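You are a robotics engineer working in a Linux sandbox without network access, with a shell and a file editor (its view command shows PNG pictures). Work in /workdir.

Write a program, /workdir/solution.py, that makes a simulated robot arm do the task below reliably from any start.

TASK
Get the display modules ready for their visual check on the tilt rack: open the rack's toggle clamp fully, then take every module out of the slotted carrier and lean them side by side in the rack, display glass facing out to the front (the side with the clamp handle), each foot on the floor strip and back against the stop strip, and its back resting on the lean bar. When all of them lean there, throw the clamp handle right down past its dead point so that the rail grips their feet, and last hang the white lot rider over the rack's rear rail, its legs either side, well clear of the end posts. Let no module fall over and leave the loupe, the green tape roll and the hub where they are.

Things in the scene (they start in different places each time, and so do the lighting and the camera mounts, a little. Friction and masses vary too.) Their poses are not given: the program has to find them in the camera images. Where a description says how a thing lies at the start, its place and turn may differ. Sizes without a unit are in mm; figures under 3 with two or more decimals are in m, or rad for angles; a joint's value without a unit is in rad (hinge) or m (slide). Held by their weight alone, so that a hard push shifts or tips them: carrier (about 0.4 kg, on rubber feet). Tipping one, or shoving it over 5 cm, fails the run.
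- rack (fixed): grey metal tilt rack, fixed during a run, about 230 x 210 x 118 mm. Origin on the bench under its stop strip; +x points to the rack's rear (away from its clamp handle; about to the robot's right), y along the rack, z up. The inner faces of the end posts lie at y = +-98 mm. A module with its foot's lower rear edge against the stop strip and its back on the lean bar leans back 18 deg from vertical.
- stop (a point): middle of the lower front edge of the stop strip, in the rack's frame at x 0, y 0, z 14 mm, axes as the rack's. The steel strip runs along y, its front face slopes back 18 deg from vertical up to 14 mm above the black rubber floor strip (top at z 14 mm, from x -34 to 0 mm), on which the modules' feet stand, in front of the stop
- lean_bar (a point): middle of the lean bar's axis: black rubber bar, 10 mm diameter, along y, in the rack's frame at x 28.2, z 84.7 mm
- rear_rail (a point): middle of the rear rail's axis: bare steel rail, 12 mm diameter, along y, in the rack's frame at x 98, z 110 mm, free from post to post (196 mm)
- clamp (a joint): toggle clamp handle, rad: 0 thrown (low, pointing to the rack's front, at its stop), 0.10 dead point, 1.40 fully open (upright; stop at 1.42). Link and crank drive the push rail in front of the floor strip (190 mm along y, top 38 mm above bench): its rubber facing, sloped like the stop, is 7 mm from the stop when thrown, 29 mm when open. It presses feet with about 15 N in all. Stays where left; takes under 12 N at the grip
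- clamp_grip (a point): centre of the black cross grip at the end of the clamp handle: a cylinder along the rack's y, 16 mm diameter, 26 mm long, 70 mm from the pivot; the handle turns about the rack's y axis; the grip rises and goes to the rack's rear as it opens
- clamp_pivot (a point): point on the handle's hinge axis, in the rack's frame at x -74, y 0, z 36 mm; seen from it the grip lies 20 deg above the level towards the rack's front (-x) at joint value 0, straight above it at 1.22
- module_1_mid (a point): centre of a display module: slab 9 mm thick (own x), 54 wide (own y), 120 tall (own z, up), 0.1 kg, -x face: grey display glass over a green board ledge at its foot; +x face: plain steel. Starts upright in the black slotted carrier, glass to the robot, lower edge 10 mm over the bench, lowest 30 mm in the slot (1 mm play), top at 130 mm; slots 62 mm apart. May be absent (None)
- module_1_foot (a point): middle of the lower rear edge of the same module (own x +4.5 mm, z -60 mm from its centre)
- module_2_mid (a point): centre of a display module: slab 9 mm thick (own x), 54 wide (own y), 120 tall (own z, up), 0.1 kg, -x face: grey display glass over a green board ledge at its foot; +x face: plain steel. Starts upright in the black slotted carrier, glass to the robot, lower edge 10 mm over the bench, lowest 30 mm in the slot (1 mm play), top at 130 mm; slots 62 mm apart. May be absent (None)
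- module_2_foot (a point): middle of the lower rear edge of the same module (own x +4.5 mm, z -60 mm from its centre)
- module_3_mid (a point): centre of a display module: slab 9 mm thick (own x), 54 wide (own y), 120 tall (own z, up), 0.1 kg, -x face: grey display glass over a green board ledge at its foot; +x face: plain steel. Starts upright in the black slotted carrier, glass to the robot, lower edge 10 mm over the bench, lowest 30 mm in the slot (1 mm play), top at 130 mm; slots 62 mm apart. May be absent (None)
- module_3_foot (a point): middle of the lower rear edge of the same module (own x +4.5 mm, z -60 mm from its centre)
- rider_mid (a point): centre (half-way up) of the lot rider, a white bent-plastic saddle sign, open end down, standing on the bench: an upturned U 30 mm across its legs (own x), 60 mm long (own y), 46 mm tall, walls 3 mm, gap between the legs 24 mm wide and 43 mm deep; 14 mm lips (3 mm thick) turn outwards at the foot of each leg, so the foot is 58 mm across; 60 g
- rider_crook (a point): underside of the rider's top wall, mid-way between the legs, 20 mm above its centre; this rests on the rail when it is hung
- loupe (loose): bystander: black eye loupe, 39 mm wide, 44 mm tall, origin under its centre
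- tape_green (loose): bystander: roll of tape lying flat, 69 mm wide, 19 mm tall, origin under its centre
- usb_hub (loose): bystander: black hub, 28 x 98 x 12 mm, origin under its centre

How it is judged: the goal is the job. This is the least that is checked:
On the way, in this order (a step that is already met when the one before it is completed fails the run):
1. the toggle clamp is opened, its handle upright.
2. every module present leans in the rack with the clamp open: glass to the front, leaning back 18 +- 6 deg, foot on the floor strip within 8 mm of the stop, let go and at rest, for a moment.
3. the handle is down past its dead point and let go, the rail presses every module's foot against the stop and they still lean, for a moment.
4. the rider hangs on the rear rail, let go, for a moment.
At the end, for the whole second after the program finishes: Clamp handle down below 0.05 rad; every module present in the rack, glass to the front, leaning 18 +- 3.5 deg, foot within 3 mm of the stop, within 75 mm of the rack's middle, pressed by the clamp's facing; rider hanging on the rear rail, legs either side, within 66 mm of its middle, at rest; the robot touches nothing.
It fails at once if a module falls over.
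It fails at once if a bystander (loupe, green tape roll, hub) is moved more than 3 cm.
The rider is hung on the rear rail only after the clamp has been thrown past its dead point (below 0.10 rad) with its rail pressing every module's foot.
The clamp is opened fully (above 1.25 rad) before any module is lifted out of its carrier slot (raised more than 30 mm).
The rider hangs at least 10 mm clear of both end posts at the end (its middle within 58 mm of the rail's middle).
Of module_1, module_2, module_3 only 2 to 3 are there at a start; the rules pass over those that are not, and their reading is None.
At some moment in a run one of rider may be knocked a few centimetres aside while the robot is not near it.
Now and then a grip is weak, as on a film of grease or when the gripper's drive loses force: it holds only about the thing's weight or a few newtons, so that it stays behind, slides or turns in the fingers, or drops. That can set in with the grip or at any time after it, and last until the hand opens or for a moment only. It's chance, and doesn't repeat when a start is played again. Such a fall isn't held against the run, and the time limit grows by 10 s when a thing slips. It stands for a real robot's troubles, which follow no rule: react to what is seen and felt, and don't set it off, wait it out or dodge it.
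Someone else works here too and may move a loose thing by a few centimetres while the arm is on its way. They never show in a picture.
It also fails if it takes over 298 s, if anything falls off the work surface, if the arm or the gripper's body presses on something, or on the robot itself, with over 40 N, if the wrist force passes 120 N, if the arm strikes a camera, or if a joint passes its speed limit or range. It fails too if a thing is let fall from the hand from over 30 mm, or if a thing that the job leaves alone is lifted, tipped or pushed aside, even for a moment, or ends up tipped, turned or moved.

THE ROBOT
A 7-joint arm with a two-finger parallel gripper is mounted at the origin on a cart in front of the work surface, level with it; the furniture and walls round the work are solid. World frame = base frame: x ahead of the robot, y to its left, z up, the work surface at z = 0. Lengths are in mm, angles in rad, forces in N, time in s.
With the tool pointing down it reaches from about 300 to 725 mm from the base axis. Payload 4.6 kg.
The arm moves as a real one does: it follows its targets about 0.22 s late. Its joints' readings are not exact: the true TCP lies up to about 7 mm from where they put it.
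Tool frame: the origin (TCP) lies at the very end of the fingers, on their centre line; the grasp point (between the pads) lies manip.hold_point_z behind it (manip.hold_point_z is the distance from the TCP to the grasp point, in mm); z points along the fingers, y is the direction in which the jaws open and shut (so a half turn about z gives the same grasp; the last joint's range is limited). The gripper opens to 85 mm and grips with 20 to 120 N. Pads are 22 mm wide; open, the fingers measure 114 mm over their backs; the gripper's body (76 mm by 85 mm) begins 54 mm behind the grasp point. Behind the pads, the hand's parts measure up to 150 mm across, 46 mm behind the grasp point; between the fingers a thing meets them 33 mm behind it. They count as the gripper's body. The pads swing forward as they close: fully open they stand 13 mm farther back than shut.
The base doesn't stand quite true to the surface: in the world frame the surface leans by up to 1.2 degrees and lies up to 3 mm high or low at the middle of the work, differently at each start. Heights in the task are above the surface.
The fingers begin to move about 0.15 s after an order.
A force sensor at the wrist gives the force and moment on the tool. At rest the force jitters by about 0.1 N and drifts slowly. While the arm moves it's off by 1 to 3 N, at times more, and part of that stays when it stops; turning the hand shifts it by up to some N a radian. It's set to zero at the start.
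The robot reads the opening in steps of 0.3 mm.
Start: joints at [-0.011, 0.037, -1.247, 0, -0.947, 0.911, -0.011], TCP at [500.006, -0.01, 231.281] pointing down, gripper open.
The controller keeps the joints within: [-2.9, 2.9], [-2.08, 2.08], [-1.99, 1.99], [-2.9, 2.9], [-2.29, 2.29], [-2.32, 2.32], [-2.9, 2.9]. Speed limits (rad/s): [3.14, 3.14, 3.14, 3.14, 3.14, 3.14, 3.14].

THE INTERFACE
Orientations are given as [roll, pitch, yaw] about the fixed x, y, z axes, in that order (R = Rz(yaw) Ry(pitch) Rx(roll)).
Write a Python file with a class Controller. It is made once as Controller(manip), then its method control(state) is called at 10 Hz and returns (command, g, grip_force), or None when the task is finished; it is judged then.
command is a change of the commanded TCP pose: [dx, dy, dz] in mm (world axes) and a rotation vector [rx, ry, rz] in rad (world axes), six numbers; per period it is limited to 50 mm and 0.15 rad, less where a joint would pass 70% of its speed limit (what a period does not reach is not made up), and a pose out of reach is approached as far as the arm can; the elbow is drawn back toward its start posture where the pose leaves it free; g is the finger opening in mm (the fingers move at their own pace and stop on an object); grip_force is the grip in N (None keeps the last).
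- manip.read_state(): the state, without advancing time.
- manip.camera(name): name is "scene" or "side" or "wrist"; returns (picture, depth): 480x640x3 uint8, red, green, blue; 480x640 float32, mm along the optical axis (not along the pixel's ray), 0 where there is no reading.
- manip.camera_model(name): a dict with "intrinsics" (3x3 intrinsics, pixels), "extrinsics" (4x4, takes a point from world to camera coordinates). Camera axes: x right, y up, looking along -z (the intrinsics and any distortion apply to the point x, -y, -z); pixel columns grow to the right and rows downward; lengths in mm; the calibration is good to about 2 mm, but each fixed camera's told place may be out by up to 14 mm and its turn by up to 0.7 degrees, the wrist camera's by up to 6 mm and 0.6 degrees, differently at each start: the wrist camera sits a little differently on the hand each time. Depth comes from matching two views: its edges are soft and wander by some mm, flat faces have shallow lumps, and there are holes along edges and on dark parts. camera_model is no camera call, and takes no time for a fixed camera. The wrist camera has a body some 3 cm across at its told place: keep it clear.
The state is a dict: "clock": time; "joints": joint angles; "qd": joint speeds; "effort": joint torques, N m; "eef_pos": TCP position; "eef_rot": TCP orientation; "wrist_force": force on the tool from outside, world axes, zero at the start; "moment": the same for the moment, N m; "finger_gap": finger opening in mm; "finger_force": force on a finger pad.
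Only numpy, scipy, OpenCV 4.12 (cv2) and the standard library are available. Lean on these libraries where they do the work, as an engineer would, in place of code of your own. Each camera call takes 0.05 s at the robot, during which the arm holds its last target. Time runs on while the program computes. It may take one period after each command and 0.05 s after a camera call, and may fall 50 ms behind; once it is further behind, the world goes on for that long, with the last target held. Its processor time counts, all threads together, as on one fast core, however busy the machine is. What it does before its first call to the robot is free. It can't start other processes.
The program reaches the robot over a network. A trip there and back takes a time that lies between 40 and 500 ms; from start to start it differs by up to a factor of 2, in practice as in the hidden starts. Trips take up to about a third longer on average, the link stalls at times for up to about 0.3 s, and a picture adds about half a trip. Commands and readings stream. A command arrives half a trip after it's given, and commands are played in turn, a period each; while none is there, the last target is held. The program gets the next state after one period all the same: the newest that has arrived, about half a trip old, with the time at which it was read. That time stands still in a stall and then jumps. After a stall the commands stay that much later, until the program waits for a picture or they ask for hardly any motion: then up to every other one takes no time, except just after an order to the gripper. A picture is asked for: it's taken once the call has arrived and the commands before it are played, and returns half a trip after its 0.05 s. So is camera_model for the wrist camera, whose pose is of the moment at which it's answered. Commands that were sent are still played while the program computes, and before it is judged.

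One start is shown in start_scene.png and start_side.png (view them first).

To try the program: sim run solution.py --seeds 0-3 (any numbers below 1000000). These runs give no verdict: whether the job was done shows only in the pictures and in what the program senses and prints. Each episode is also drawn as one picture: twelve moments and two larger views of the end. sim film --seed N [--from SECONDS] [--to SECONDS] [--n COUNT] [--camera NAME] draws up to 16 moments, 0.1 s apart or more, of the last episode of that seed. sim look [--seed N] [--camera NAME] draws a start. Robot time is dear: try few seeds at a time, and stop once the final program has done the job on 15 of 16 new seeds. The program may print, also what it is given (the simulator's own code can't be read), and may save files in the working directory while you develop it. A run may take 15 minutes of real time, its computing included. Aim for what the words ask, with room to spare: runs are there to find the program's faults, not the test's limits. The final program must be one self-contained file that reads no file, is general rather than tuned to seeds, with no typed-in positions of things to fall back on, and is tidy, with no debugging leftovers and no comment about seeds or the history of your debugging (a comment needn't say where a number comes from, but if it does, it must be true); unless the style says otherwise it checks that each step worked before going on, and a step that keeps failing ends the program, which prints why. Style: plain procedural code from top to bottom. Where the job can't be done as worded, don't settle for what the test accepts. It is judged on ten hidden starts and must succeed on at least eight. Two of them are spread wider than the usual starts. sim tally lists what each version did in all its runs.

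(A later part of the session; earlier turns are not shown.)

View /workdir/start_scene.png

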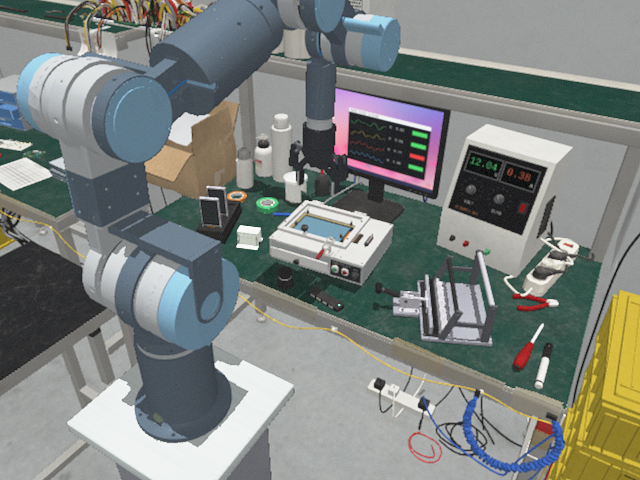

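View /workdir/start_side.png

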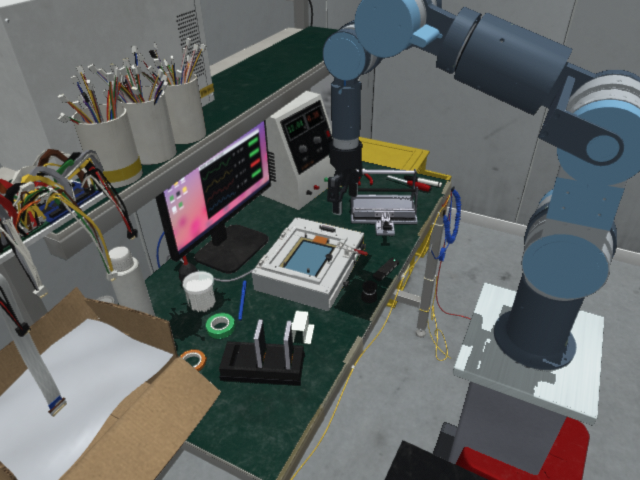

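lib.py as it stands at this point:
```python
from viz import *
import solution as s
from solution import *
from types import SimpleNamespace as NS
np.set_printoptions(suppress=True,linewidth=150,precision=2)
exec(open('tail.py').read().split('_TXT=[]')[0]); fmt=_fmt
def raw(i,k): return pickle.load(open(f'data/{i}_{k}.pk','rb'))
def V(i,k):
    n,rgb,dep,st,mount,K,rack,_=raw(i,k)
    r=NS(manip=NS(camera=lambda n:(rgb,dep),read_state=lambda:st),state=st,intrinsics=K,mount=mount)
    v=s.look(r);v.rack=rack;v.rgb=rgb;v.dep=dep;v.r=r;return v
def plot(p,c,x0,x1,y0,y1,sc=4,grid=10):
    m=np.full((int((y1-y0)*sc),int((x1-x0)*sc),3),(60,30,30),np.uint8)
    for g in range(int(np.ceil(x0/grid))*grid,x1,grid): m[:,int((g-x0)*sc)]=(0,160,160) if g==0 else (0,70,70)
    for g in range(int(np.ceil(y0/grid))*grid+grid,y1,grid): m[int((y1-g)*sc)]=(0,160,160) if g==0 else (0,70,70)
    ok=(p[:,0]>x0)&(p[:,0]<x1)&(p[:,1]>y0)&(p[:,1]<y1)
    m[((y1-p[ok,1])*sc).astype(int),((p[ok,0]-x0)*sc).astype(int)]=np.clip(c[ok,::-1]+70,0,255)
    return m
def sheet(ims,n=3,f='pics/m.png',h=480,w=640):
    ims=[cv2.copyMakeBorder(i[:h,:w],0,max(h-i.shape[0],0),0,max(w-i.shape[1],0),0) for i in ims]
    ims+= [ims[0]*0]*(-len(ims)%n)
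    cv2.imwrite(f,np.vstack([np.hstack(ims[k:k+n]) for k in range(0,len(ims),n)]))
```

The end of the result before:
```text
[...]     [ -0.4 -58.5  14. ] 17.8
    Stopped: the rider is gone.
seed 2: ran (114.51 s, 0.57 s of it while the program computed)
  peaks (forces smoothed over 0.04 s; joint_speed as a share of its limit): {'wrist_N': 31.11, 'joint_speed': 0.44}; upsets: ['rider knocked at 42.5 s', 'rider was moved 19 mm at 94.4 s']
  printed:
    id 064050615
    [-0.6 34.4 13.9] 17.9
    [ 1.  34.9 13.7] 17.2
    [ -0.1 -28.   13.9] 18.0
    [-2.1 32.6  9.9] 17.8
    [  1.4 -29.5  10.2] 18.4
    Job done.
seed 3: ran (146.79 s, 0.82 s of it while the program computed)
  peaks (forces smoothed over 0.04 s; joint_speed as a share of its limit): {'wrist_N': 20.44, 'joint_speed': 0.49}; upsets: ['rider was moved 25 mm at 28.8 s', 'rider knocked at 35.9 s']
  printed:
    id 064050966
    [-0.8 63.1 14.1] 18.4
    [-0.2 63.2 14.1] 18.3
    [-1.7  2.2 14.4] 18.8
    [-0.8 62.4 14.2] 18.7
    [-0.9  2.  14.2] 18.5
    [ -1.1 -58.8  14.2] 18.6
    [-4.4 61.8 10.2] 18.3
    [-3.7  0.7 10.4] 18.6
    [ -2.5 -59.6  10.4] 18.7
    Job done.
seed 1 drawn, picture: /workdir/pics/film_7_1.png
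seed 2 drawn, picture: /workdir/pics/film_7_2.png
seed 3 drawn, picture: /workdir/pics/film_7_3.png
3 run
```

View /workdir/pics/film_7_3.png

```bash
cd /workdir; tail -12 data/064050367.txt; tail -32 data/064050615.txt;grep -h clamp_angle data/0640*.txt | tr '\n' ' '; cat > fl.py <<'E'
from lib import *
import sys
L=pickle.load(open(f'data/{sys.argv[1]}.log','rb'));K=raw(sys.argv[1],11)[6]
for st,T,g,n in L:
    if (sys.argv[2] in n) if len(sys.argv)==3 else float(sys.argv[2])<st['clock']<float(sys.argv[3]): print(f"{st['clock']:.1f}",into(K,st['eef_pos']),into(K,T[:3,3]),(st['wrist_force']@K[:3,:3]).round(1),round(st['finger_gap'],1),round(st['finger_force'],1),n[-2:])
E
python3 fl.py 064050615 swing_handle; python3 fl.py 064050615 feel
```

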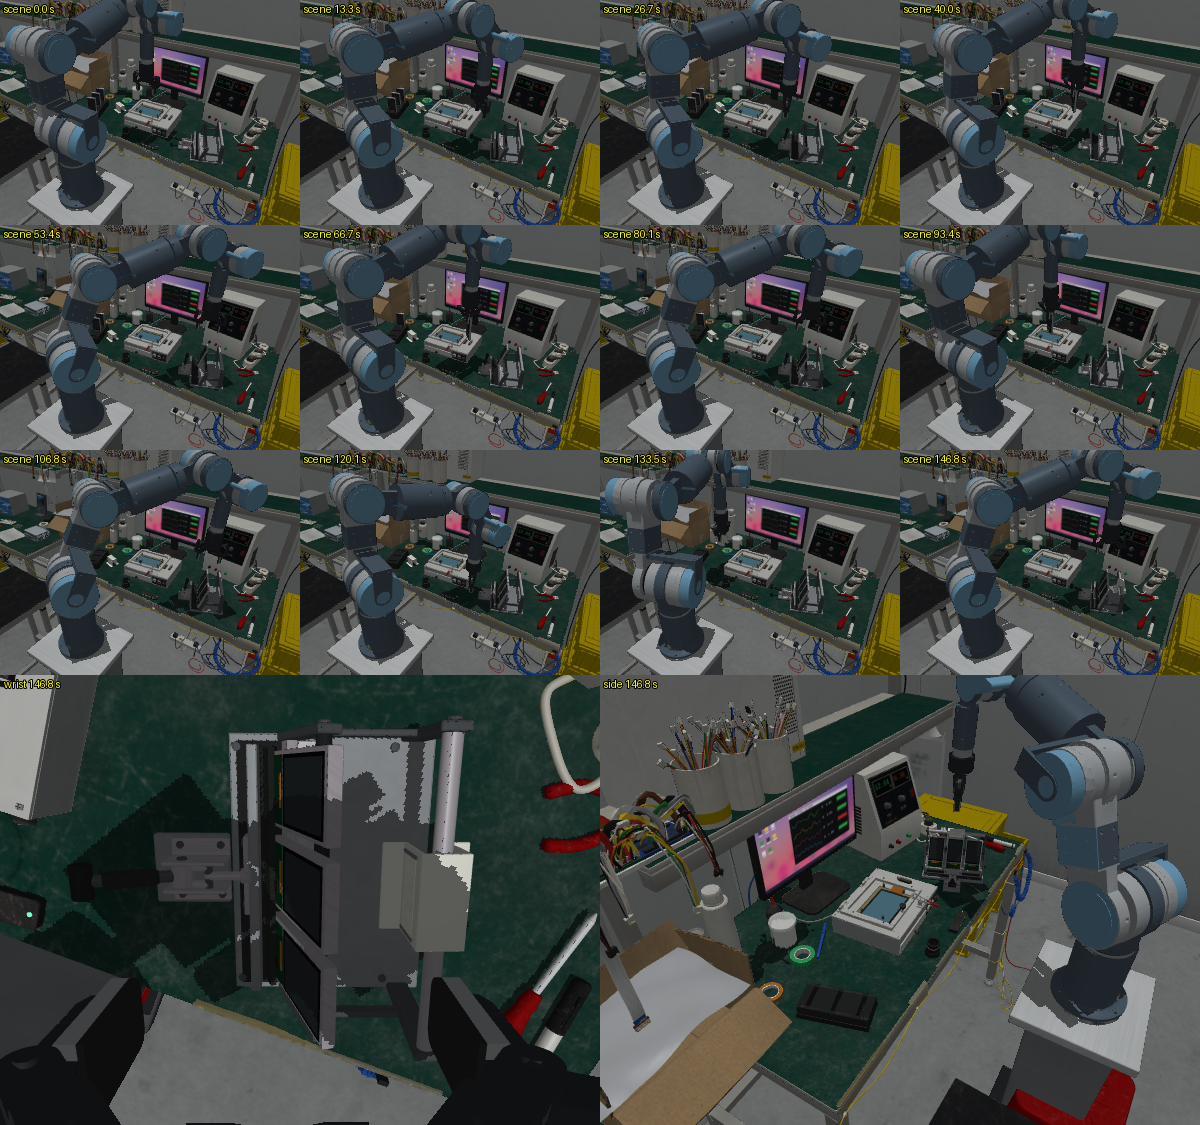

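```text
 108.9 descend [1.3s] -> True
 109.6 set_fingers [0.7s] -> 25.36
 109.6 clamp_angle -> 1.32
 114.6 swing_handle [5.0s] -> None
 115.3 set_fingers [0.7s] -> 44.05
 117.4 shot 27 wrist
 117.4 find_grip -> [-140.     1.7   60.3]
 117.4 clamp_angle -> 0.00
 117.4 work_clamp [13.7s] -> None
 117.4 choose_rider_grasp -> ([[627.6 312.8  23.1] [ -0.4  -0.3 180. ]], [[627.6 312.8  18.1] [179.6  20.4 -90.2]])
 121.2 shot 28 wrist
 121.2 find_standing_riders -> ()
  83.4 clamp_angle -> 1.35
  88.7 swing_handle [5.3s] -> None
  89.4 set_fingers [0.7s] -> 44.05
  91.5 shot 22 wrist
  91.5 find_grip -> [-140.5   -1.6   61.5]
  91.5 clamp_angle -> 0.02
  91.5 work_clamp [13.9s] -> None
  91.5 choose_rider_grasp -> ([[581.9 209.9  27.3] [  -0.5    1.2 -160. ]], [[582.  210.   22.3] [-178.8    0.5  -70. ]])
  95.1 shot 23 wrist
  95.1 find_standing_riders -> ([[636.9 175.8  25.9] [ 0.5 -1.1 20. ]])
  95.1 choose_rider_grasp -> ([[636.9 175.8  25.9] [  -0.5    1.1 -160. ]], [[637.  175.8  20.9] [-178.9   -9.5  -70.2]])
  98.2 descend [1.6s] -> True
  98.9 set_fingers [0.7s] -> 29.37
  99.8 shot 24 wrist
  99.8 find_in_hand -> [[-2.2  0.  -3.7] [166.6   0.   90. ]]
  99.8 check_hold -> ([[-2.2  0.  -3.7] [166.6   0.   90. ]], <ns>)
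 101.3 take_rider [9.9s] -> [[ 0.9  0.  -4.9] [170.   0.  90.]]
 105.8 shot 25 wrist
 105.8 find_in_hand -> [[-0.2 -0.  -0.4] [166.2  -0.   90. ]]
 105.8 check_hold -> ([[-0.2 -0.  -0.4] [166.2  -0.   90. ]], <ns>)
 105.8 fit_rack -> [[ 521.9 -348.5   -6.9] [  0.9  -0.2 -73.6]]
 108.7 descend [2.1s] -> True
 109.6 feel [0.9s] -> True
 110.3 set_fingers [0.7s] -> 44.05
 111.1 hang_rider [9.8s] -> None
 113.1 shot 26 wrist
 113.1 fit_rack -> [[ 525.9 -347.4   -1.6] [  0.8  -0.1 -77.4]]
 113.1 find_leaning_module -> [[12.  32.2 68.4] [ 1.5 17.8  5. ]]
 113.1 stance -> ([-2.1 32.6  9.9], 0.31)
 113.1 find_leaning_module -> [[ 16.  -29.7  68.5] [ 0.8 18.3  2.5]]
 113.1 stance -> ([  1.4 -29.5  10.2], 0.32)
 113.1 check_modules -> None
  13.6 clamp_angle -> 0.00   16.9 clamp_angle -> 0.00   24.8 clamp_angle -> 1.32  106.5 clamp_angle -> 1.32  109.6 clamp_angle -> 1.32  117.4 clamp_angle -> 0.00   13.4 clamp_angle -> 0.02   16.6 clamp_angle -> 0.02   24.6 clamp_angle -> 1.34   80.3 clamp_angle -> 1.35   83.4 clamp_angle -> 1.35   91.5 clamp_angle -> 0.02   14.6 clamp_angle -> 0.01   17.9 clamp_angle -> 0.01   25.9 clamp_angle -> 1.33  110.5 clamp_angle -> 1.33  113.6 clamp_angle -> 1.33  121.9 clamp_angle -> 0.00 16.6 [-140.53   -3.36   46.82] [-139.53   -3.41   49.16] [-3.8 -8.6  9.3] 25.1 28.9 ['swing_handle', 'step_to']
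16.7 [-140.54   -3.35   46.82] [-138.35   -3.41   51.76] [-3.6 -8.6  9.3] 25.1 28.9 ['swing_handle', 'step_to']
16.8 [-140.53   -3.36   46.82] [-137.07   -3.41   54.31] [-3.6 -8.3  9.2] 25.1 28.9 ['swing_handle', 'step_to']
16.8 [-140.53   -3.36   46.82] [-135.68   -3.41   56.8 ] [-3.6 -8.3  9.2] 25.1 28.9 ['swing_handle', 'step_to']
17.0 [-139.81   -3.52   48.78] [-134.17   -3.36   59.22] [-3.8 -2.5 -1.8] 25.1 29.5 ['swing_handle', 'step_to']
17.1 [-139.11   -3.53   50.45] [-132.54   -3.31   61.56] [-4.2 -2.3 -4.7] 25.1 29.7 ['swing_handle', 'step_to']
17.2 [-138.09   -3.46   52.4 ] [-130.81   -3.27   63.84] [-2.7 -3.7 -4.8] 25.1 29.7 ['swing_handle', 'step_to']
17.3 [-136.55   -3.42   55.14] [-128.98   -3.24   66.03] [-0.8 -5.  -5.6] 25.1 29.7 ['swing_handle', 'step_to']
17.4 [-135.06   -3.37   57.65] [-127.05   -3.22   68.13] [-0.4 -5.8 -6.1] 25.1 29.8 ['swing_handle', 'step_to']
17.5 [-133.54   -3.34   60.03] [-125.03   -3.2    70.16] [-0.2 -6.5 -6.3] 25.1 29.8 ['swing_handle', 'step_to']
17.6 [-131.96   -3.32   62.33] [-122.94   -3.19   72.1 ] [-0.1 -6.5 -5.7] 25.1 29.8 ['swing_handle', 'step_to']
17.7 [-130.39   -3.31   64.38] [-120.77   -3.17   73.96] [-1.4 -6.6 -5.8] 25.1 29.8 ['swing_handle', 'step_to']
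17.8 [-128.42   -3.31   66.73] [-118.53   -3.15   75.74] [-1.4 -6.  -5.6] 25.1 29.7 ['swing_handle', 'step_to']
17.9 [-126.68   -3.31   68.65] [-116.22   -3.13   77.41] [-0.3 -6.  -5.6] 25.1 29.7 ['swing_handle', 'step_to']
18.0 [-124.58   -3.34   70.84] [-113.85   -3.1    79.  ] [-2.3 -5.  -5. ] 25.1 29.8 ['swing_handle', 'step_to']
18.1 [-122.69   -3.34   72.62] [-111.41   -3.07   80.49] [-2.  -4.3 -5.2] 25.1 29.8 ['swing_handle', 'step_to']
18.2 [-120.3    -3.3    74.64] [-108.92   -3.03   81.89] [-2.5 -4.6 -4.4] 25.1 29.7 ['swing_handle', 'step_to']
18.3 [-118.02   -3.28   76.39] [-106.37   -3.     83.18] [-2.3 -4.7 -4.1] 25.1 29.7 ['swing_handle', 'step_to']
18.4 [-115.67   -3.25   78.05] [-103.78   -2.98   84.38] [-2.9 -5.1 -3.7] 25.1 29.7 ['swing_handle', 'step_to']
18.5 [-113.29   -3.25   79.61] [-101.13   -2.95   85.47] [-3.9 -4.8 -4.4] 25.1 29.6 ['swing_handle', 'step_to']
18.6 [-111.05   -3.23   80.98] [-98.45  -2.93  86.45] [-3.7 -6.4 -3. ] 25.1 29.7 ['swing_handle', 'step_to']
18.7 [-108.31   -3.21   82.46] [-95.74  -2.91  87.33] [-3.9 -5.8 -2.8] 25.1 29.6 ['swing_handle', 'step_to']
18.8 [-105.75   -3.2    83.75] [-92.98  -2.88  88.09] [-2.8 -5.6 -4.7] 25.1 29.7 ['swing_handle', 'step_to']
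18.9 [-103.38   -3.18   84.86] [-90.2   -2.86  88.75] [-4.1 -6.2 -2.2] 25.1 29.6 ['swing_handle', 'step_to']
19.0 [-102.03   -3.16   85.41] [-87.4   -2.85  89.29] [-3.8 -6.4 -2.9] 25.1 29.5 ['swing_handle', 'step_to']
19.0 [-102.03   -3.16   85.41] [-84.58  -2.83  89.72] [-3.8 -6.4 -2.9] 25.1 29.5 ['swing_handle', 'step_to']
19.2 [-95.03  -3.13  87.9 ] [-81.74  -2.81  90.05] [-3.7 -5.7 -2.2] 24.8 29.6 ['swing_handle', 'step_to']
19.3 [-92.23  -3.09  88.65] [-78.89  -2.79  90.26] [-3.9 -7.  -1.4] 24.8 29.5 ['swing_handle', 'step_to']
19.4 [-89.41  -3.1   89.31] [-76.04  -2.77  90.38] [-5.  -6.2  1.1] 24.8 29.4 ['swing_handle', 'step_to']
19.5 [-86.59  -3.08  89.89] [-73.18  -2.75  90.4 ] [-5.2 -6.   2.5] 24.8 29.3 ['swing_handle', 'step_to']
19.6 [-83.97  -3.06  90.32] [-70.33  -2.74  90.29] [-4.4 -7.   1.6] 24.8 29.3 ['swing_handle', 'step_to']
19.7 [-80.85  -3.05  90.66] [-67.48  -2.72  90.09] [-4.4 -6.5  3.5] 24.8 29.2 ['swing_handle', 'step_to']
19.8 [-78.17  -3.02  90.88] [-64.65  -2.71  89.77] [-4.3 -6.4  3.4] 24.8 29.1 ['swing_handle', 'step_to']
19.9 [-75.02  -3.    91.02] [-63.94  -2.7   89.64] [-4.5 -7.1  3.5] 24.8 29.1 ['swing_handle', 'step_to']
20.0 [-72.11  -2.94  91.07] [-63.24  -2.68  89.5 ] [-4.  -6.9  4.3] 24.6 29.3 ['swing_handle', 'step_to']
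20.1 [-69.21  -2.93  91.01] [-62.55  -2.66  89.34] [-3.1 -5.9  0.8] 24.6 29.4 ['swing_handle', 'step_to']
20.2 [-66.55  -2.94  90.77] [-61.85  -2.64  89.19] [-3.6 -6.6  3.8] 24.6 29.1 ['swing_handle', 'step_to']
20.3 [-64.75  -2.91  90.69] [-61.15  -2.63  89.04] [-3.4 -7.   5. ] 24.6 29.1 ['swing_handle', 'step_to']
20.4 [-63.64  -2.86  90.51] [-60.45  -2.62  88.88] [-3.1 -7.2  3.8] 24.6 29.2 ['swing_handle', 'step_to']
20.5 [-62.66  -2.9   90.33] [-59.76  -2.61  88.7 ] [-2.9 -7.5  3.4] 24.6 29.1 ['swing_handle', 'step_to']
20.6 [-61.86  -2.89  90.23] [-59.06  -2.61  88.53] [-2.9 -7.7  4.4] 24.6 29.1 ['swing_handle', 'step_to']
20.7 [-61.16  -2.88  90.16] [-58.37  -2.6   88.36] [-3.  -7.6  5.3] 24.6 29.1 ['swing_handle', 'step_to']
20.8 [-60.37  -2.86  90.06] [-57.68  -2.6   88.19] [-3.1 -8.4  6.6] 24.6 29.2 ['swing_handle', 'step_to']
20.9 [-59.63  -2.85  89.96] [-56.99  -2.6   88.02] [-3.  -8.3  7.4] 24.6 29.2 ['swing_handle', 'step_to']
21.0 [-58.93  -2.83  89.75] [-56.3   -2.58  87.82] [-2.9 -6.9  3.9] 24.6 29.2 ['swing_handle', 'step_to']
21.1 [-58.19  -2.8   89.53] [-55.61  -2.58  87.62] [-2.3 -8.2  5.6] 24.6 29.1 ['swing_handle', 'step_to']
21.2 [-57.47  -2.78  89.43] [-54.93  -2.58  87.43] [-2.6 -8.6  6.3] 24.6 29.1 ['swing_handle', 'step_to']
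21.3 [-56.76  -2.78  89.3 ] [-54.24  -2.58  87.23] [-2.5 -8.4  6.9] 24.6 29.1 ['swing_handle', 'step_to']
21.4 [-56.07  -2.82  89.07] [-53.56  -2.58  87.02] [-2.2 -8.4  6.3] 24.3 29.0 ['swing_handle', 'step_to']
21.5 [-55.34  -2.81  88.92] [-52.88  -2.58  86.81] [-2.1 -8.6  6.8] 24.3 29.0 ['swing_handle', 'step_to']
21.6 [-54.62  -2.8   88.78] [-52.88  -2.58  86.81] [-2.2 -8.8  7.4] 24.3 29.0 ['swing_handle', 'wait']
21.7 [-53.96  -2.79  88.65] [-52.88  -2.58  86.81] [-1.7 -9.1  8.5] 24.3 29.0 ['swing_handle', 'wait']
83.4 [-64.69  -2.84  91.24] [-67.87  -3.05  91.2 ] [ 0.8 -4.4  9.1] 25.4 28.9 ['swing_handle', 'step_to']
83.5 [-64.66  -2.83  91.25] [-70.68  -3.07  91.39] [ 0.8 -4.9  9.2] 25.4 28.9 ['swing_handle', 'step_to']
83.6 [-64.65  -2.81  91.25] [-73.49  -3.1   91.48] [ 0.9 -5.2  9.6] 25.4 28.9 ['swing_handle', 'step_to']
83.7 [-65.25  -2.86  91.36] [-76.3   -3.12  91.43] [ 2.2 -3.8  6.7] 25.1 29.0 ['swing_handle', 'step_to']
83.8 [-67.04  -2.84  91.6 ] [-79.1   -3.14  91.26] [ 4.  -4.1  6. ] 25.1 29.0 ['swing_handle', 'step_to']
83.9 [-69.33  -2.82  91.79] [-81.9   -3.16  90.96] [ 5.7 -4.4  4.5] 25.1 29.2 ['swing_handle', 'step_to']
84.0 [-71.98  -2.81  91.86] [-84.68  -3.18  90.56] [ 5.7 -4.4  5.3] 25.1 29.2 ['swing_handle', 'step_to']
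84.1 [-74.76  -2.83  91.81] [-87.45  -3.21  90.05] [ 5.1 -4.6  5.3] 25.1 29.4 ['swing_handle', 'step_to']
84.2 [-77.35  -2.84  91.67] [-90.19  -3.23  89.43] [ 5.  -4.4  6.6] 25.1 29.6 ['swing_handle', 'step_to']
84.3 [-80.4   -2.84  91.4 ] [-92.91  -3.26  88.7 ] [ 4.5 -5.6  5.4] 25.1 29.6 ['swing_handle', 'step_to']
84.4 [-83.21  -2.85  91.01] [-95.59  -3.28  87.88] [ 4.4 -5.1  7.7] 25.1 30.0 ['swing_handle', 'step_to']
84.5 [-85.77  -2.86  90.57] [-98.25  -3.31  86.95] [ 4.3 -4.9  8.8] 25.1 30.1 ['swing_handle', 'step_to']
84.6 [-88.55  -2.89  89.98] [-100.86   -3.33   85.92] [ 3.9 -4.8  8. ] 25.1 30.2 ['swing_handle', 'step_to']
84.7 [-91.54  -2.89  89.21] [-103.44   -3.36   84.79] [ 4.  -4.8  9.3] 25.1 30.5 ['swing_handle', 'step_to']
84.8 [-94.28  -2.91  88.39] [-105.95   -3.38   83.54] [ 3.5 -5.4  6.6] 25.1 30.5 ['swing_handle', 'step_to']
84.9 [-96.75  -2.93  87.53] [-108.44   -3.41   82.22] [ 3.3 -6.  11.8] 25.1 31.2 ['swing_handle', 'step_to']
85.0 [-99.66  -2.95  86.41] [-110.87   -3.44   80.81] [ 1.9 -5.9 12.8] 25.1 31.3 ['swing_handle', 'step_to']
85.1 [-102.05   -2.97   85.35] [-113.25   -3.47   79.31] [ 1.6 -5.7 12. ] 25.1 31.3 ['swing_handle', 'step_to']
85.2 [-104.83   -3.     84.  ] [-115.56   -3.5    77.71] [ 1.  -5.5 12.1] 25.1 31.6 ['swing_handle', 'step_to']
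85.3 [-107.07   -3.02   82.82] [-117.8    -3.53   76.01] [ 1.3 -5.8 10. ] 25.1 31.5 ['swing_handle', 'step_to']
85.4 [-109.72   -3.03   81.3 ] [-119.98   -3.55   74.23] [ 0.4 -5.3 12.1] 25.1 31.9 ['swing_handle', 'step_to']
85.5 [-112.14   -3.05   79.77] [-122.08   -3.57   72.37] [ 0.7 -4.7 11.5] 25.1 32.0 ['swing_handle', 'step_to']
85.6 [-114.5    -3.09   78.15] [-124.09   -3.58   70.4 ] [ 1.4 -4.4  8. ] 25.1 31.7 ['swing_handle', 'step_to']
85.7 [-116.61   -3.13   76.58] [-126.04   -3.6    68.39] [-1.3 -4.8 12.1] 25.1 32.3 ['swing_handle', 'step_to']
85.8 [-119.02   -3.15   74.6 ] [-127.91   -3.62   66.28] [-0.1 -5.3 11. ] 25.1 32.6 ['swing_handle', 'step_to']
85.9 [-121.17   -3.18   72.69] [-129.69   -3.64   64.11] [-0.9 -4.9 10.8] 25.1 32.9 ['swing_handle', 'step_to']
86.0 [-123.23   -3.2    70.72] [-131.38   -3.65   61.86] [-1.  -4.7 10.5] 25.1 33.2 ['swing_handle', 'step_to']
86.1 [-125.2    -3.19   68.68] [-132.99   -3.67   59.56] [-2.  -4.5 10.7] 25.1 33.5 ['swing_handle', 'step_to']
86.2 [-126.96   -3.23   66.75] [-134.48   -3.67   57.18] [ 0.2 -3.4  7.9] 25.1 33.5 ['swing_handle', 'step_to']
86.3 [-128.91   -3.25   64.39] [-135.88   -3.66   54.74] [ 0.  -2.7  9. ] 25.1 33.8 ['swing_handle', 'step_to']
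86.4 [-130.65   -3.31   62.15] [-137.2    -3.67   52.26] [-1.2 -3.4 11.6] 25.1 34.4 ['swing_handle', 'step_to']
86.5 [-132.3    -3.35   59.83] [-137.52   -3.66   51.63] [-0.1 -2.9 10.2] 25.1 34.6 ['swing_handle', 'step_to']
86.6 [-133.75   -3.38   57.66] [-137.82   -3.65   50.99] [ 1.5 -3.2  8. ] 25.1 34.6 ['swing_handle', 'step_to']
86.7 [-135.21   -3.4    55.29] [-138.12   -3.63   50.36] [ 0.  -1.7  8.9] 25.1 35.1 ['swing_handle', 'step_to']
86.8 [-136.22   -3.42   53.5 ] [-138.4    -3.62   49.71] [ 1.3 -3.   6.7] 25.1 35.1 ['swing_handle', 'step_to']
86.9 [-136.88   -3.42   52.28] [-138.66   -3.61   49.06] [ 1.8 -3.   6.3] 25.1 35.1 ['swing_handle', 'step_to']
87.0 [-137.35   -3.44   51.42] [-138.93   -3.58   48.41] [ 0.6 -1.   6.7] 25.1 35.2 ['swing_handle', 'step_to']
87.1 [-137.66   -3.45   50.73] [-139.2    -3.57   47.76] [ 0.8 -2.5  7. ] 25.1 35.3 ['swing_handle', 'step_to']
87.2 [-138.04   -3.47   50.07] [-139.48   -3.55   47.12] [-1.4 -2.1  9.5] 25.1 35.5 ['swing_handle', 'step_to']
87.3 [-138.29   -3.44   49.43] [-139.72   -3.54   46.46] [ 1.8 -3.2  6. ] 25.1 35.4 ['swing_handle', 'step_to']
87.4 [-138.63   -3.48   48.75] [-139.98   -3.53   45.8 ] [-1.2 -2.5  8.9] 25.1 35.6 ['swing_handle', 'step_to']
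87.5 [-138.88   -3.42   48.15] [-140.24   -3.52   45.15] [-1.2 -2.7  8.5] 25.1 35.6 ['swing_handle', 'step_to']
87.6 [-139.15   -3.47   47.51] [-140.49   -3.51   44.49] [-1.  -2.8  8. ] 25.1 35.6 ['swing_handle', 'step_to']
87.7 [-139.37   -3.39   46.94] [-140.73   -3.5    43.83] [-0.9 -3.6  7.6] 25.1 35.7 ['swing_handle', 'step_to']
87.8 [-139.6    -3.47   46.35] [-140.96   -3.49   43.17] [-1.  -2.9  7. ] 25.1 35.7 ['swing_handle', 'step_to']
87.9 [-139.92   -3.46   45.73] [-141.19   -3.49   42.5 ] [-1.4 -3.7  8.6] 25.1 35.7 ['swing_handle', 'step_to']
88.0 [-140.07   -3.45   45.1 ] [-141.4    -3.48   41.83] [ 0.3 -3.5  6.3] 25.1 35.7 ['swing_handle', 'step_to']
88.1 [-140.36   -3.46   44.5 ] [-141.61   -3.47   41.16] [-0.9 -3.2  7.6] 25.1 35.8 ['swing_handle', 'step_to']
88.2 [-140.59   -3.4    43.9 ] [-141.81   -3.47   40.49] [ 0.7 -3.6  5.8] 25.1 35.6 ['swing_handle', 'step_to']
88.3 [-140.83   -3.48   43.19] [-142.01   -3.46   39.81] [-1.3 -3.2  7.1] 25.1 35.9 ['swing_handle', 'step_to']
88.4 [-141.13   -3.48   42.52] [-142.21   -3.45   39.14] [-2.  -3.3  8.3] 25.1 35.9 ['swing_handle', 'step_to']
88.5 [-141.34   -3.44   41.8 ] [-142.21   -3.45   39.14] [-2.3 -3.2  7.2] 25.1 35.9 ['swing_handle', 'wait']
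88.6 [-141.59   -3.44   41.22] [-142.21   -3.45   39.14] [-2.8 -3.   8.3] 25.1 36.0 ['swing_handle', 'wait']
44.1 [ 16.58  32.83 109.43] [ 16.51  32.62 108.39] [-0.1  0.2 -1.1] 8.3 55.6 ['feel', 'step_to']
44.2 [ 16.59  32.84 109.4 ] [ 16.51  32.62 107.79] [-0.2  0.1 -1. ] 8.3 55.6 ['feel', 'step_to']
44.3 [ 16.74  32.92 109.5 ] [ 16.51  32.62 107.19] [-0.2  0.2 -1. ] 8.3 55.6 ['feel', 'step_to']
44.4 [ 16.9   33.02 109.6 ] [ 16.51  32.62 106.59] [-0.2  0.2 -1. ] 8.3 55.6 ['feel', 'step_to']
44.5 [ 16.86  32.99 109.27] [ 16.51  32.62 105.99] [-0.3  0.2 -1.1] 8.3 55.6 ['feel', 'step_to']
44.6 [ 16.68  32.86 108.62] [ 16.51  32.62 105.39] [-0.3  0.3 -1. ] 8.3 55.6 ['feel', 'step_to']
44.7 [ 16.48  32.71 108.  ] [ 16.51  32.62 104.79] [-0.3  0.2 -1.3] 8.3 55.6 ['feel', 'step_to']
44.8 [ 16.34  32.61 107.58] [ 16.51  32.62 104.19] [-0.3  0.2 -1.1] 8.3 55.6 ['feel', 'step_to']
44.9 [ 16.32  32.61 107.08] [ 16.51  32.62 103.59] [-0.2 -0.2 -1.1] 8.3 55.6 ['feel', 'step_to']
45.0 [ 16.43  32.71 106.5 ] [ 16.51  32.62 102.99] [-0.1  0.1 -1.3] 8.3 55.6 ['feel', 'step_to']
45.1 [ 16.48  32.76 105.91] [ 16.51  32.62 102.39] [-0.4  0.1 -1.1] 8.3 55.6 ['feel', 'step_to']
45.2 [ 16.52  32.8  105.31] [ 16.51  32.62 101.79] [-0.4 -0.1 -1. ] 8.3 55.6 ['feel', 'step_to']
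45.3 [ 16.53  32.84 104.72] [ 16.51  32.62 101.19] [-0.3  0.1 -1.1] 8.3 55.6 ['feel', 'step_to']
45.4 [ 16.57  32.82 104.16] [ 16.51  32.62 100.59] [-0.5  0.1 -1.3] 8.3 55.6 ['feel', 'step_to']
45.5 [ 16.67  32.71 103.55] [16.51 32.62 99.99] [-0.3  0.1 -1.4] 8.3 55.6 ['feel', 'step_to']
45.6 [ 16.72  32.66 102.9 ] [16.51 32.62 99.39] [ 0.  -0.  -1.4] 8.3 55.6 ['feel', 'step_to']
45.7 [ 16.78  32.7  102.53] [ 16.51  32.62 102.59] [0.1 0.2 4.1] 8.3 56.3 ['feel', 'step_to']
45.8 [ 16.88  32.78 102.39] [ 16.51  32.62 102.59] [ 0.6 -0.6  9.4] 8.3 57.1 ['feel', 'wait']
45.9 [ 17.    32.82 102.28] [ 16.51  32.62 102.59] [ 1.  -0.9 14.2] 8.3 57.8 ['feel', 'wait']
46.0 [ 17.11  32.89 102.15] [ 16.51  32.62 102.59] [ 1.1 -1.6 19.6] 8.3 58.4 ['feel', 'wait']
46.1 [ 17.13  32.91 102.21] [ 16.51  32.62 102.59] [-0.1 -1.9 15.8] 8.3 58.0 ['feel', 'wait']
46.2 [ 17.01  32.81 102.3 ] [ 16.51  32.62 102.59] [ 0.4 -0.9 11.2] 8.3 57.4 ['feel', 'wait']
46.3 [ 16.92  32.75 102.42] [ 16.51  32.62 102.59] [ 0.2 -0.4  6.7] 8.3 56.8 ['feel', 'wait']
46.4 [ 16.87  32.74 102.48] [ 16.51  32.62 102.59] [ 0.3 -0.3  5.6] 8.3 56.6 ['feel', 'wait']
46.7 [ 16.69  32.75 102.69] [ 17.11  32.64 103.59] [ 0.2 -0.1  0.2] 8.3 55.8 ['feel', 'step_to']
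46.8 [ 16.62  32.78 102.94] [ 17.71  32.65 103.59] [-0.1  0.1 -1.2] 8.3 55.6 ['feel', 'step_to']
46.9 [ 16.63  32.82 103.46] [ 18.31  32.66 103.59] [-0.1  0.4 -1.2] 8.3 55.6 ['feel', 'step_to']
47.0 [ 16.75  32.89 103.77] [ 18.91  32.67 103.59] [-0.2  0.2 -1.3] 8.3 55.6 ['feel', 'step_to']
47.1 [ 17.03  33.02 103.85] [ 19.51  32.68 103.59] [-0.3  0.  -1.5] 8.3 55.6 ['feel', 'step_to']
47.2 [ 17.37  33.2  103.84] [ 20.11  32.69 103.59] [-0.2  0.1 -1.3] 8.3 55.6 ['feel', 'step_to']
47.3 [ 17.82  33.31 103.83] [ 20.71  32.7  103.59] [-0.4  0.1 -1.4] 8.3 55.6 ['feel', 'step_to']
47.4 [ 18.49  33.22 103.85] [ 21.31  32.71 103.59] [-0.   0.1 -1.2] 8.3 55.6 ['feel', 'step_to']
47.5 [ 19.19  33.1  103.85] [ 21.91  32.72 103.59] [-0.4  0.  -1. ] 8.3 55.6 ['feel', 'step_to']
47.6 [ 19.85  32.99 103.84] [ 22.51  32.73 103.59] [-0.  -0.2 -1.2] 8.3 55.6 ['feel', 'step_to']
47.7 [ 20.44  32.9  103.84] [ 23.11  32.74 103.59] [-1.8  0.3 -0.9] 8.3 55.5 ['feel', 'step_to']
47.8 [ 20.79  32.83 103.83] [ 20.11  32.69 103.59] [-3.1  0.5 -0.7] 8.3 55.4 ['feel', 'step_to']
47.9 [ 21.13  32.8  103.79] [ 20.11  32.69 103.59] [-5.2  0.9 -0.5] 8.3 55.2 ['feel', 'wait']
48.0 [ 21.5   32.77 103.75] [ 20.11  32.69 103.59] [-6.9  0.7 -0.1] 8.3 55.2 ['feel', 'wait']
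48.1 [ 21.45  32.69 103.81] [ 20.11  32.69 103.59] [-6.  1. -0.] 8.3 55.4 ['feel', 'wait']
48.2 [ 21.29  32.64 103.93] [ 20.11  32.69 103.59] [-5.3  0.7  0. ] 8.3 55.5 ['feel', 'wait']
48.3 [ 21.09  32.58 103.98] [ 20.11  32.69 103.59] [-4.3  0.5  0.4] 8.3 55.6 ['feel', 'wait']
48.4 [ 20.93  32.59 104.  ] [ 20.11  32.69 103.59] [-3.4  0.4  0.6] 8.3 55.6 ['feel', 'wait']
48.5 [ 20.76  32.67 103.95] [ 20.11  32.69 103.59] [-2.6  0.2  0.1] 8.3 55.6 ['feel', 'wait']
69.8 [ 16.63 -30.34 107.59] [ 16.56 -30.55 106.57] [-0.2  0.  -1.4] 8.3 50.7 ['feel', 'step_to']
69.9 [ 16.66 -30.33 107.57] [ 16.56 -30.55 105.97] [-0.3  0.2 -1.4] 8.3 50.7 ['feel', 'step_to']
70.0 [ 16.76 -30.27 107.61] [ 16.56 -30.55 105.37] [-0.3  0.1 -1.2] 8.3 50.7 ['feel', 'step_to']
70.1 [ 16.99 -30.14 107.63] [ 16.56 -30.55 104.77] [-0.5  0.1 -1.3] 8.3 50.7 ['feel', 'step_to']
70.2 [ 16.92 -30.19 107.26] [ 16.56 -30.55 104.17] [-0.5  0.2 -1.4] 8.3 50.7 ['feel', 'step_to']
70.3 [ 16.6  -30.38 106.6 ] [ 16.56 -30.55 103.57] [-0.4  0.2 -1.1] 8.3 50.7 ['feel', 'step_to']
70.4 [ 16.51 -30.44 105.8 ] [ 16.56 -30.55 102.97] [-0.3  0.2 -1.2] 8.3 50.7 ['feel', 'step_to']
70.5 [ 16.54 -30.39 105.11] [ 16.56 -30.55 102.37] [-0.5  0.1 -1.4] 8.3 50.7 ['feel', 'step_to']
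70.6 [ 16.56 -30.36 104.45] [ 16.56 -30.55 101.77] [-0.1  0.  -1.4] 8.3 50.7 ['feel', 'step_to']
70.7 [ 16.59 -30.35 103.82] [ 16.56 -30.55 101.17] [-0.   0.4 -1.3] 8.3 50.7 ['feel', 'step_to']
70.8 [ 16.6  -30.33 103.2 ] [ 16.56 -30.55 100.57] [ 0.1  0.2 -1.2] 8.3 50.7 ['feel', 'step_to']
70.9 [ 16.6  -30.31 102.59] [ 16.56 -30.55  99.97] [-0.3 -0.  -1.2] 8.3 50.7 ['feel', 'step_to']
71.0 [ 16.61 -30.3  101.99] [ 16.56 -30.55  99.37] [ 0.  -0.1 -1.3] 8.3 50.7 ['feel', 'step_to']
71.1 [ 16.61 -30.28 101.39] [ 16.56 -30.55  98.77] [-0.2  0.  -1.2] 8.3 50.7 ['feel', 'step_to']
71.2 [ 16.64 -30.34 100.8 ] [ 16.56 -30.55  98.17] [0.1 0.2 1.8] 8.3 51.1 ['feel', 'step_to']
71.3 [ 16.78 -30.3  100.6 ] [ 16.56 -30.55 100.67] [0.2 0.2 8.3] 8.3 52.0 ['feel', 'step_to']
71.4 [ 16.9  -30.23 100.43] [ 16.56 -30.55 100.67] [ 0.7 -0.7 16.2] 8.3 53.1 ['feel', 'wait']
71.5 [ 17.   -30.18 100.35] [ 16.56 -30.55 100.67] [ 0.8 -0.8 19.1] 8.3 53.4 ['feel', 'wait']
71.6 [ 16.99 -30.18 100.36] [ 16.56 -30.55 100.67] [ 0.4 -0.9 19.2] 8.3 53.4 ['feel', 'wait']
71.7 [ 16.93 -30.22 100.41] [ 16.56 -30.55 100.67] [ 0.9 -0.6 16.1] 8.3 53.2 ['feel', 'wait']
71.8 [ 16.87 -30.26 100.45] [ 16.56 -30.55 100.67] [ 1.1 -0.2 14.3] 8.3 53.0 ['feel', 'wait']
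71.9 [ 16.86 -30.27 100.47] [ 16.56 -30.55 100.67] [ 0.9  0.  13.5] 8.3 52.8 ['feel', 'wait']
72.0 [ 16.85 -30.27 100.48] [ 16.56 -30.55 100.67] [ 0.9 -0.  12.9] 8.3 52.8 ['feel', 'wait']
72.3 [ 16.86 -30.28 100.52] [ 17.16 -30.53 101.67] [ 0.5  0.  11.3] 8.3 52.5 ['feel', 'step_to']
72.4 [ 16.78 -30.33 100.59] [ 17.76 -30.52 101.67] [0.4 0.7 8.3] 8.3 52.1 ['feel', 'step_to']
72.5 [ 16.73 -30.36 100.68] [ 18.36 -30.52 101.67] [-0.1  0.7  4.4] 8.3 51.6 ['feel', 'step_to']
72.6 [ 16.76 -30.39 101.  ] [ 18.96 -30.51 101.67] [-0.4  0.2 -1.3] 8.3 50.7 ['feel', 'step_to']
72.7 [ 17.13 -30.32 101.31] [ 19.56 -30.51 101.67] [-0.4  0.2 -1.1] 8.3 50.7 ['feel', 'step_to']
72.8 [ 17.68 -30.11 101.59] [ 20.16 -30.5  101.67] [-0.3  0.1 -1.5] 8.3 50.7 ['feel', 'step_to']
72.9 [ 18.28 -30.09 101.72] [ 20.76 -30.5  101.67] [-0.2 -0.  -1.5] 8.3 50.7 ['feel', 'step_to']
73.0 [ 18.9  -30.16 101.8 ] [ 21.36 -30.49 101.67] [-0.3 -0.  -1.4] 8.3 50.7 ['feel', 'step_to']
73.1 [ 19.62 -30.23 101.86] [ 21.96 -30.48 101.67] [-0.3  0.1 -1.3] 8.3 50.7 ['feel', 'step_to']
73.2 [ 20.25 -30.27 101.89] [ 22.56 -30.48 101.67] [-0.4 -0.  -1.3] 8.3 50.7 ['feel', 'step_to']
73.3 [ 20.81 -30.31 101.91] [ 23.16 -30.47 101.67] [-1.3  0.2 -1.4] 8.3 50.6 ['feel', 'step_to']
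73.4 [ 21.1  -30.36 101.9 ] [ 20.3  -30.5  101.67] [-2.9  0.5 -0.9] 8.3 50.5 ['feel', 'step_to']
73.5 [ 21.46 -30.39 101.86] [ 20.3  -30.5  101.67] [-4.9  0.4 -0.5] 8.3 50.3 ['feel', 'wait']
73.6 [ 21.73 -30.41 101.82] [ 20.3  -30.5  101.67] [-6.1  0.3  0.4] 8.3 50.4 ['feel', 'wait']
73.7 [ 21.59 -30.48 101.99] [ 20.3  -30.5  101.67] [-4.9  0.3 -0.6] 8.3 50.5 ['feel', 'wait']
73.8 [ 21.44 -30.51 102.03] [ 20.3  -30.5  101.67] [-4.1 -0.1  0.4] 8.3 50.7 ['feel', 'wait']
73.9 [ 21.27 -30.58 102.08] [ 20.3  -30.5  101.67] [-3.4  0.4  0.2] 8.3 50.7 ['feel', 'wait']
74.0 [ 21.07 -30.53 102.05] [ 20.3  -30.5  101.67] [-2.8 -0.4  0.1] 8.3 50.7 ['feel', 'wait']
74.1 [ 20.93 -30.44 101.99] [ 20.3  -30.5  101.67] [-1.7 -0.1 -0.4] 8.3 50.7 ['feel', 'wait']
108.7 [97.84  0.07 95.95] [97.6   0.   94.06] [-1.4 -0.9  4.5] 29.1 56.6 ['feel', 'step_to']
108.8 [98.09  0.21 95.87] [97.6   0.   95.08] [-1.4 -0.7  6.7] 29.1 56.8 ['feel', 'step_to']
108.9 [98.26  0.29 95.82] [97.6   0.   95.08] [-1.7 -0.9  8.1] 29.1 57.0 ['feel', 'wait']
109.0 [98.39  0.4  95.77] [97.6   0.   95.08] [-1.8 -1.4  9.5] 29.1 57.2 ['feel', 'wait']
109.1 [98.4   0.39 95.76] [97.6   0.   95.08] [-1.6 -1.3  9.1] 29.1 57.2 ['feel', 'wait']
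109.2 [98.41  0.4  95.76] [97.6   0.   95.08] [-1.4 -1.   9.1] 29.1 57.2 ['feel', 'wait']
109.3 [98.41  0.4  95.77] [97.6   0.   95.08] [-1.2 -1.2  9.4] 29.1 57.2 ['feel', 'wait']
109.4 [98.4   0.4  95.76] [97.6   0.   95.08] [-1.5 -1.1  9.2] 29.1 57.2 ['feel', 'wait']
109.5 [98.4   0.39 95.75] [97.6   0.   95.08] [-1.3 -1.1  9. ] 29.1 57.2 ['feel', 'wait']
```

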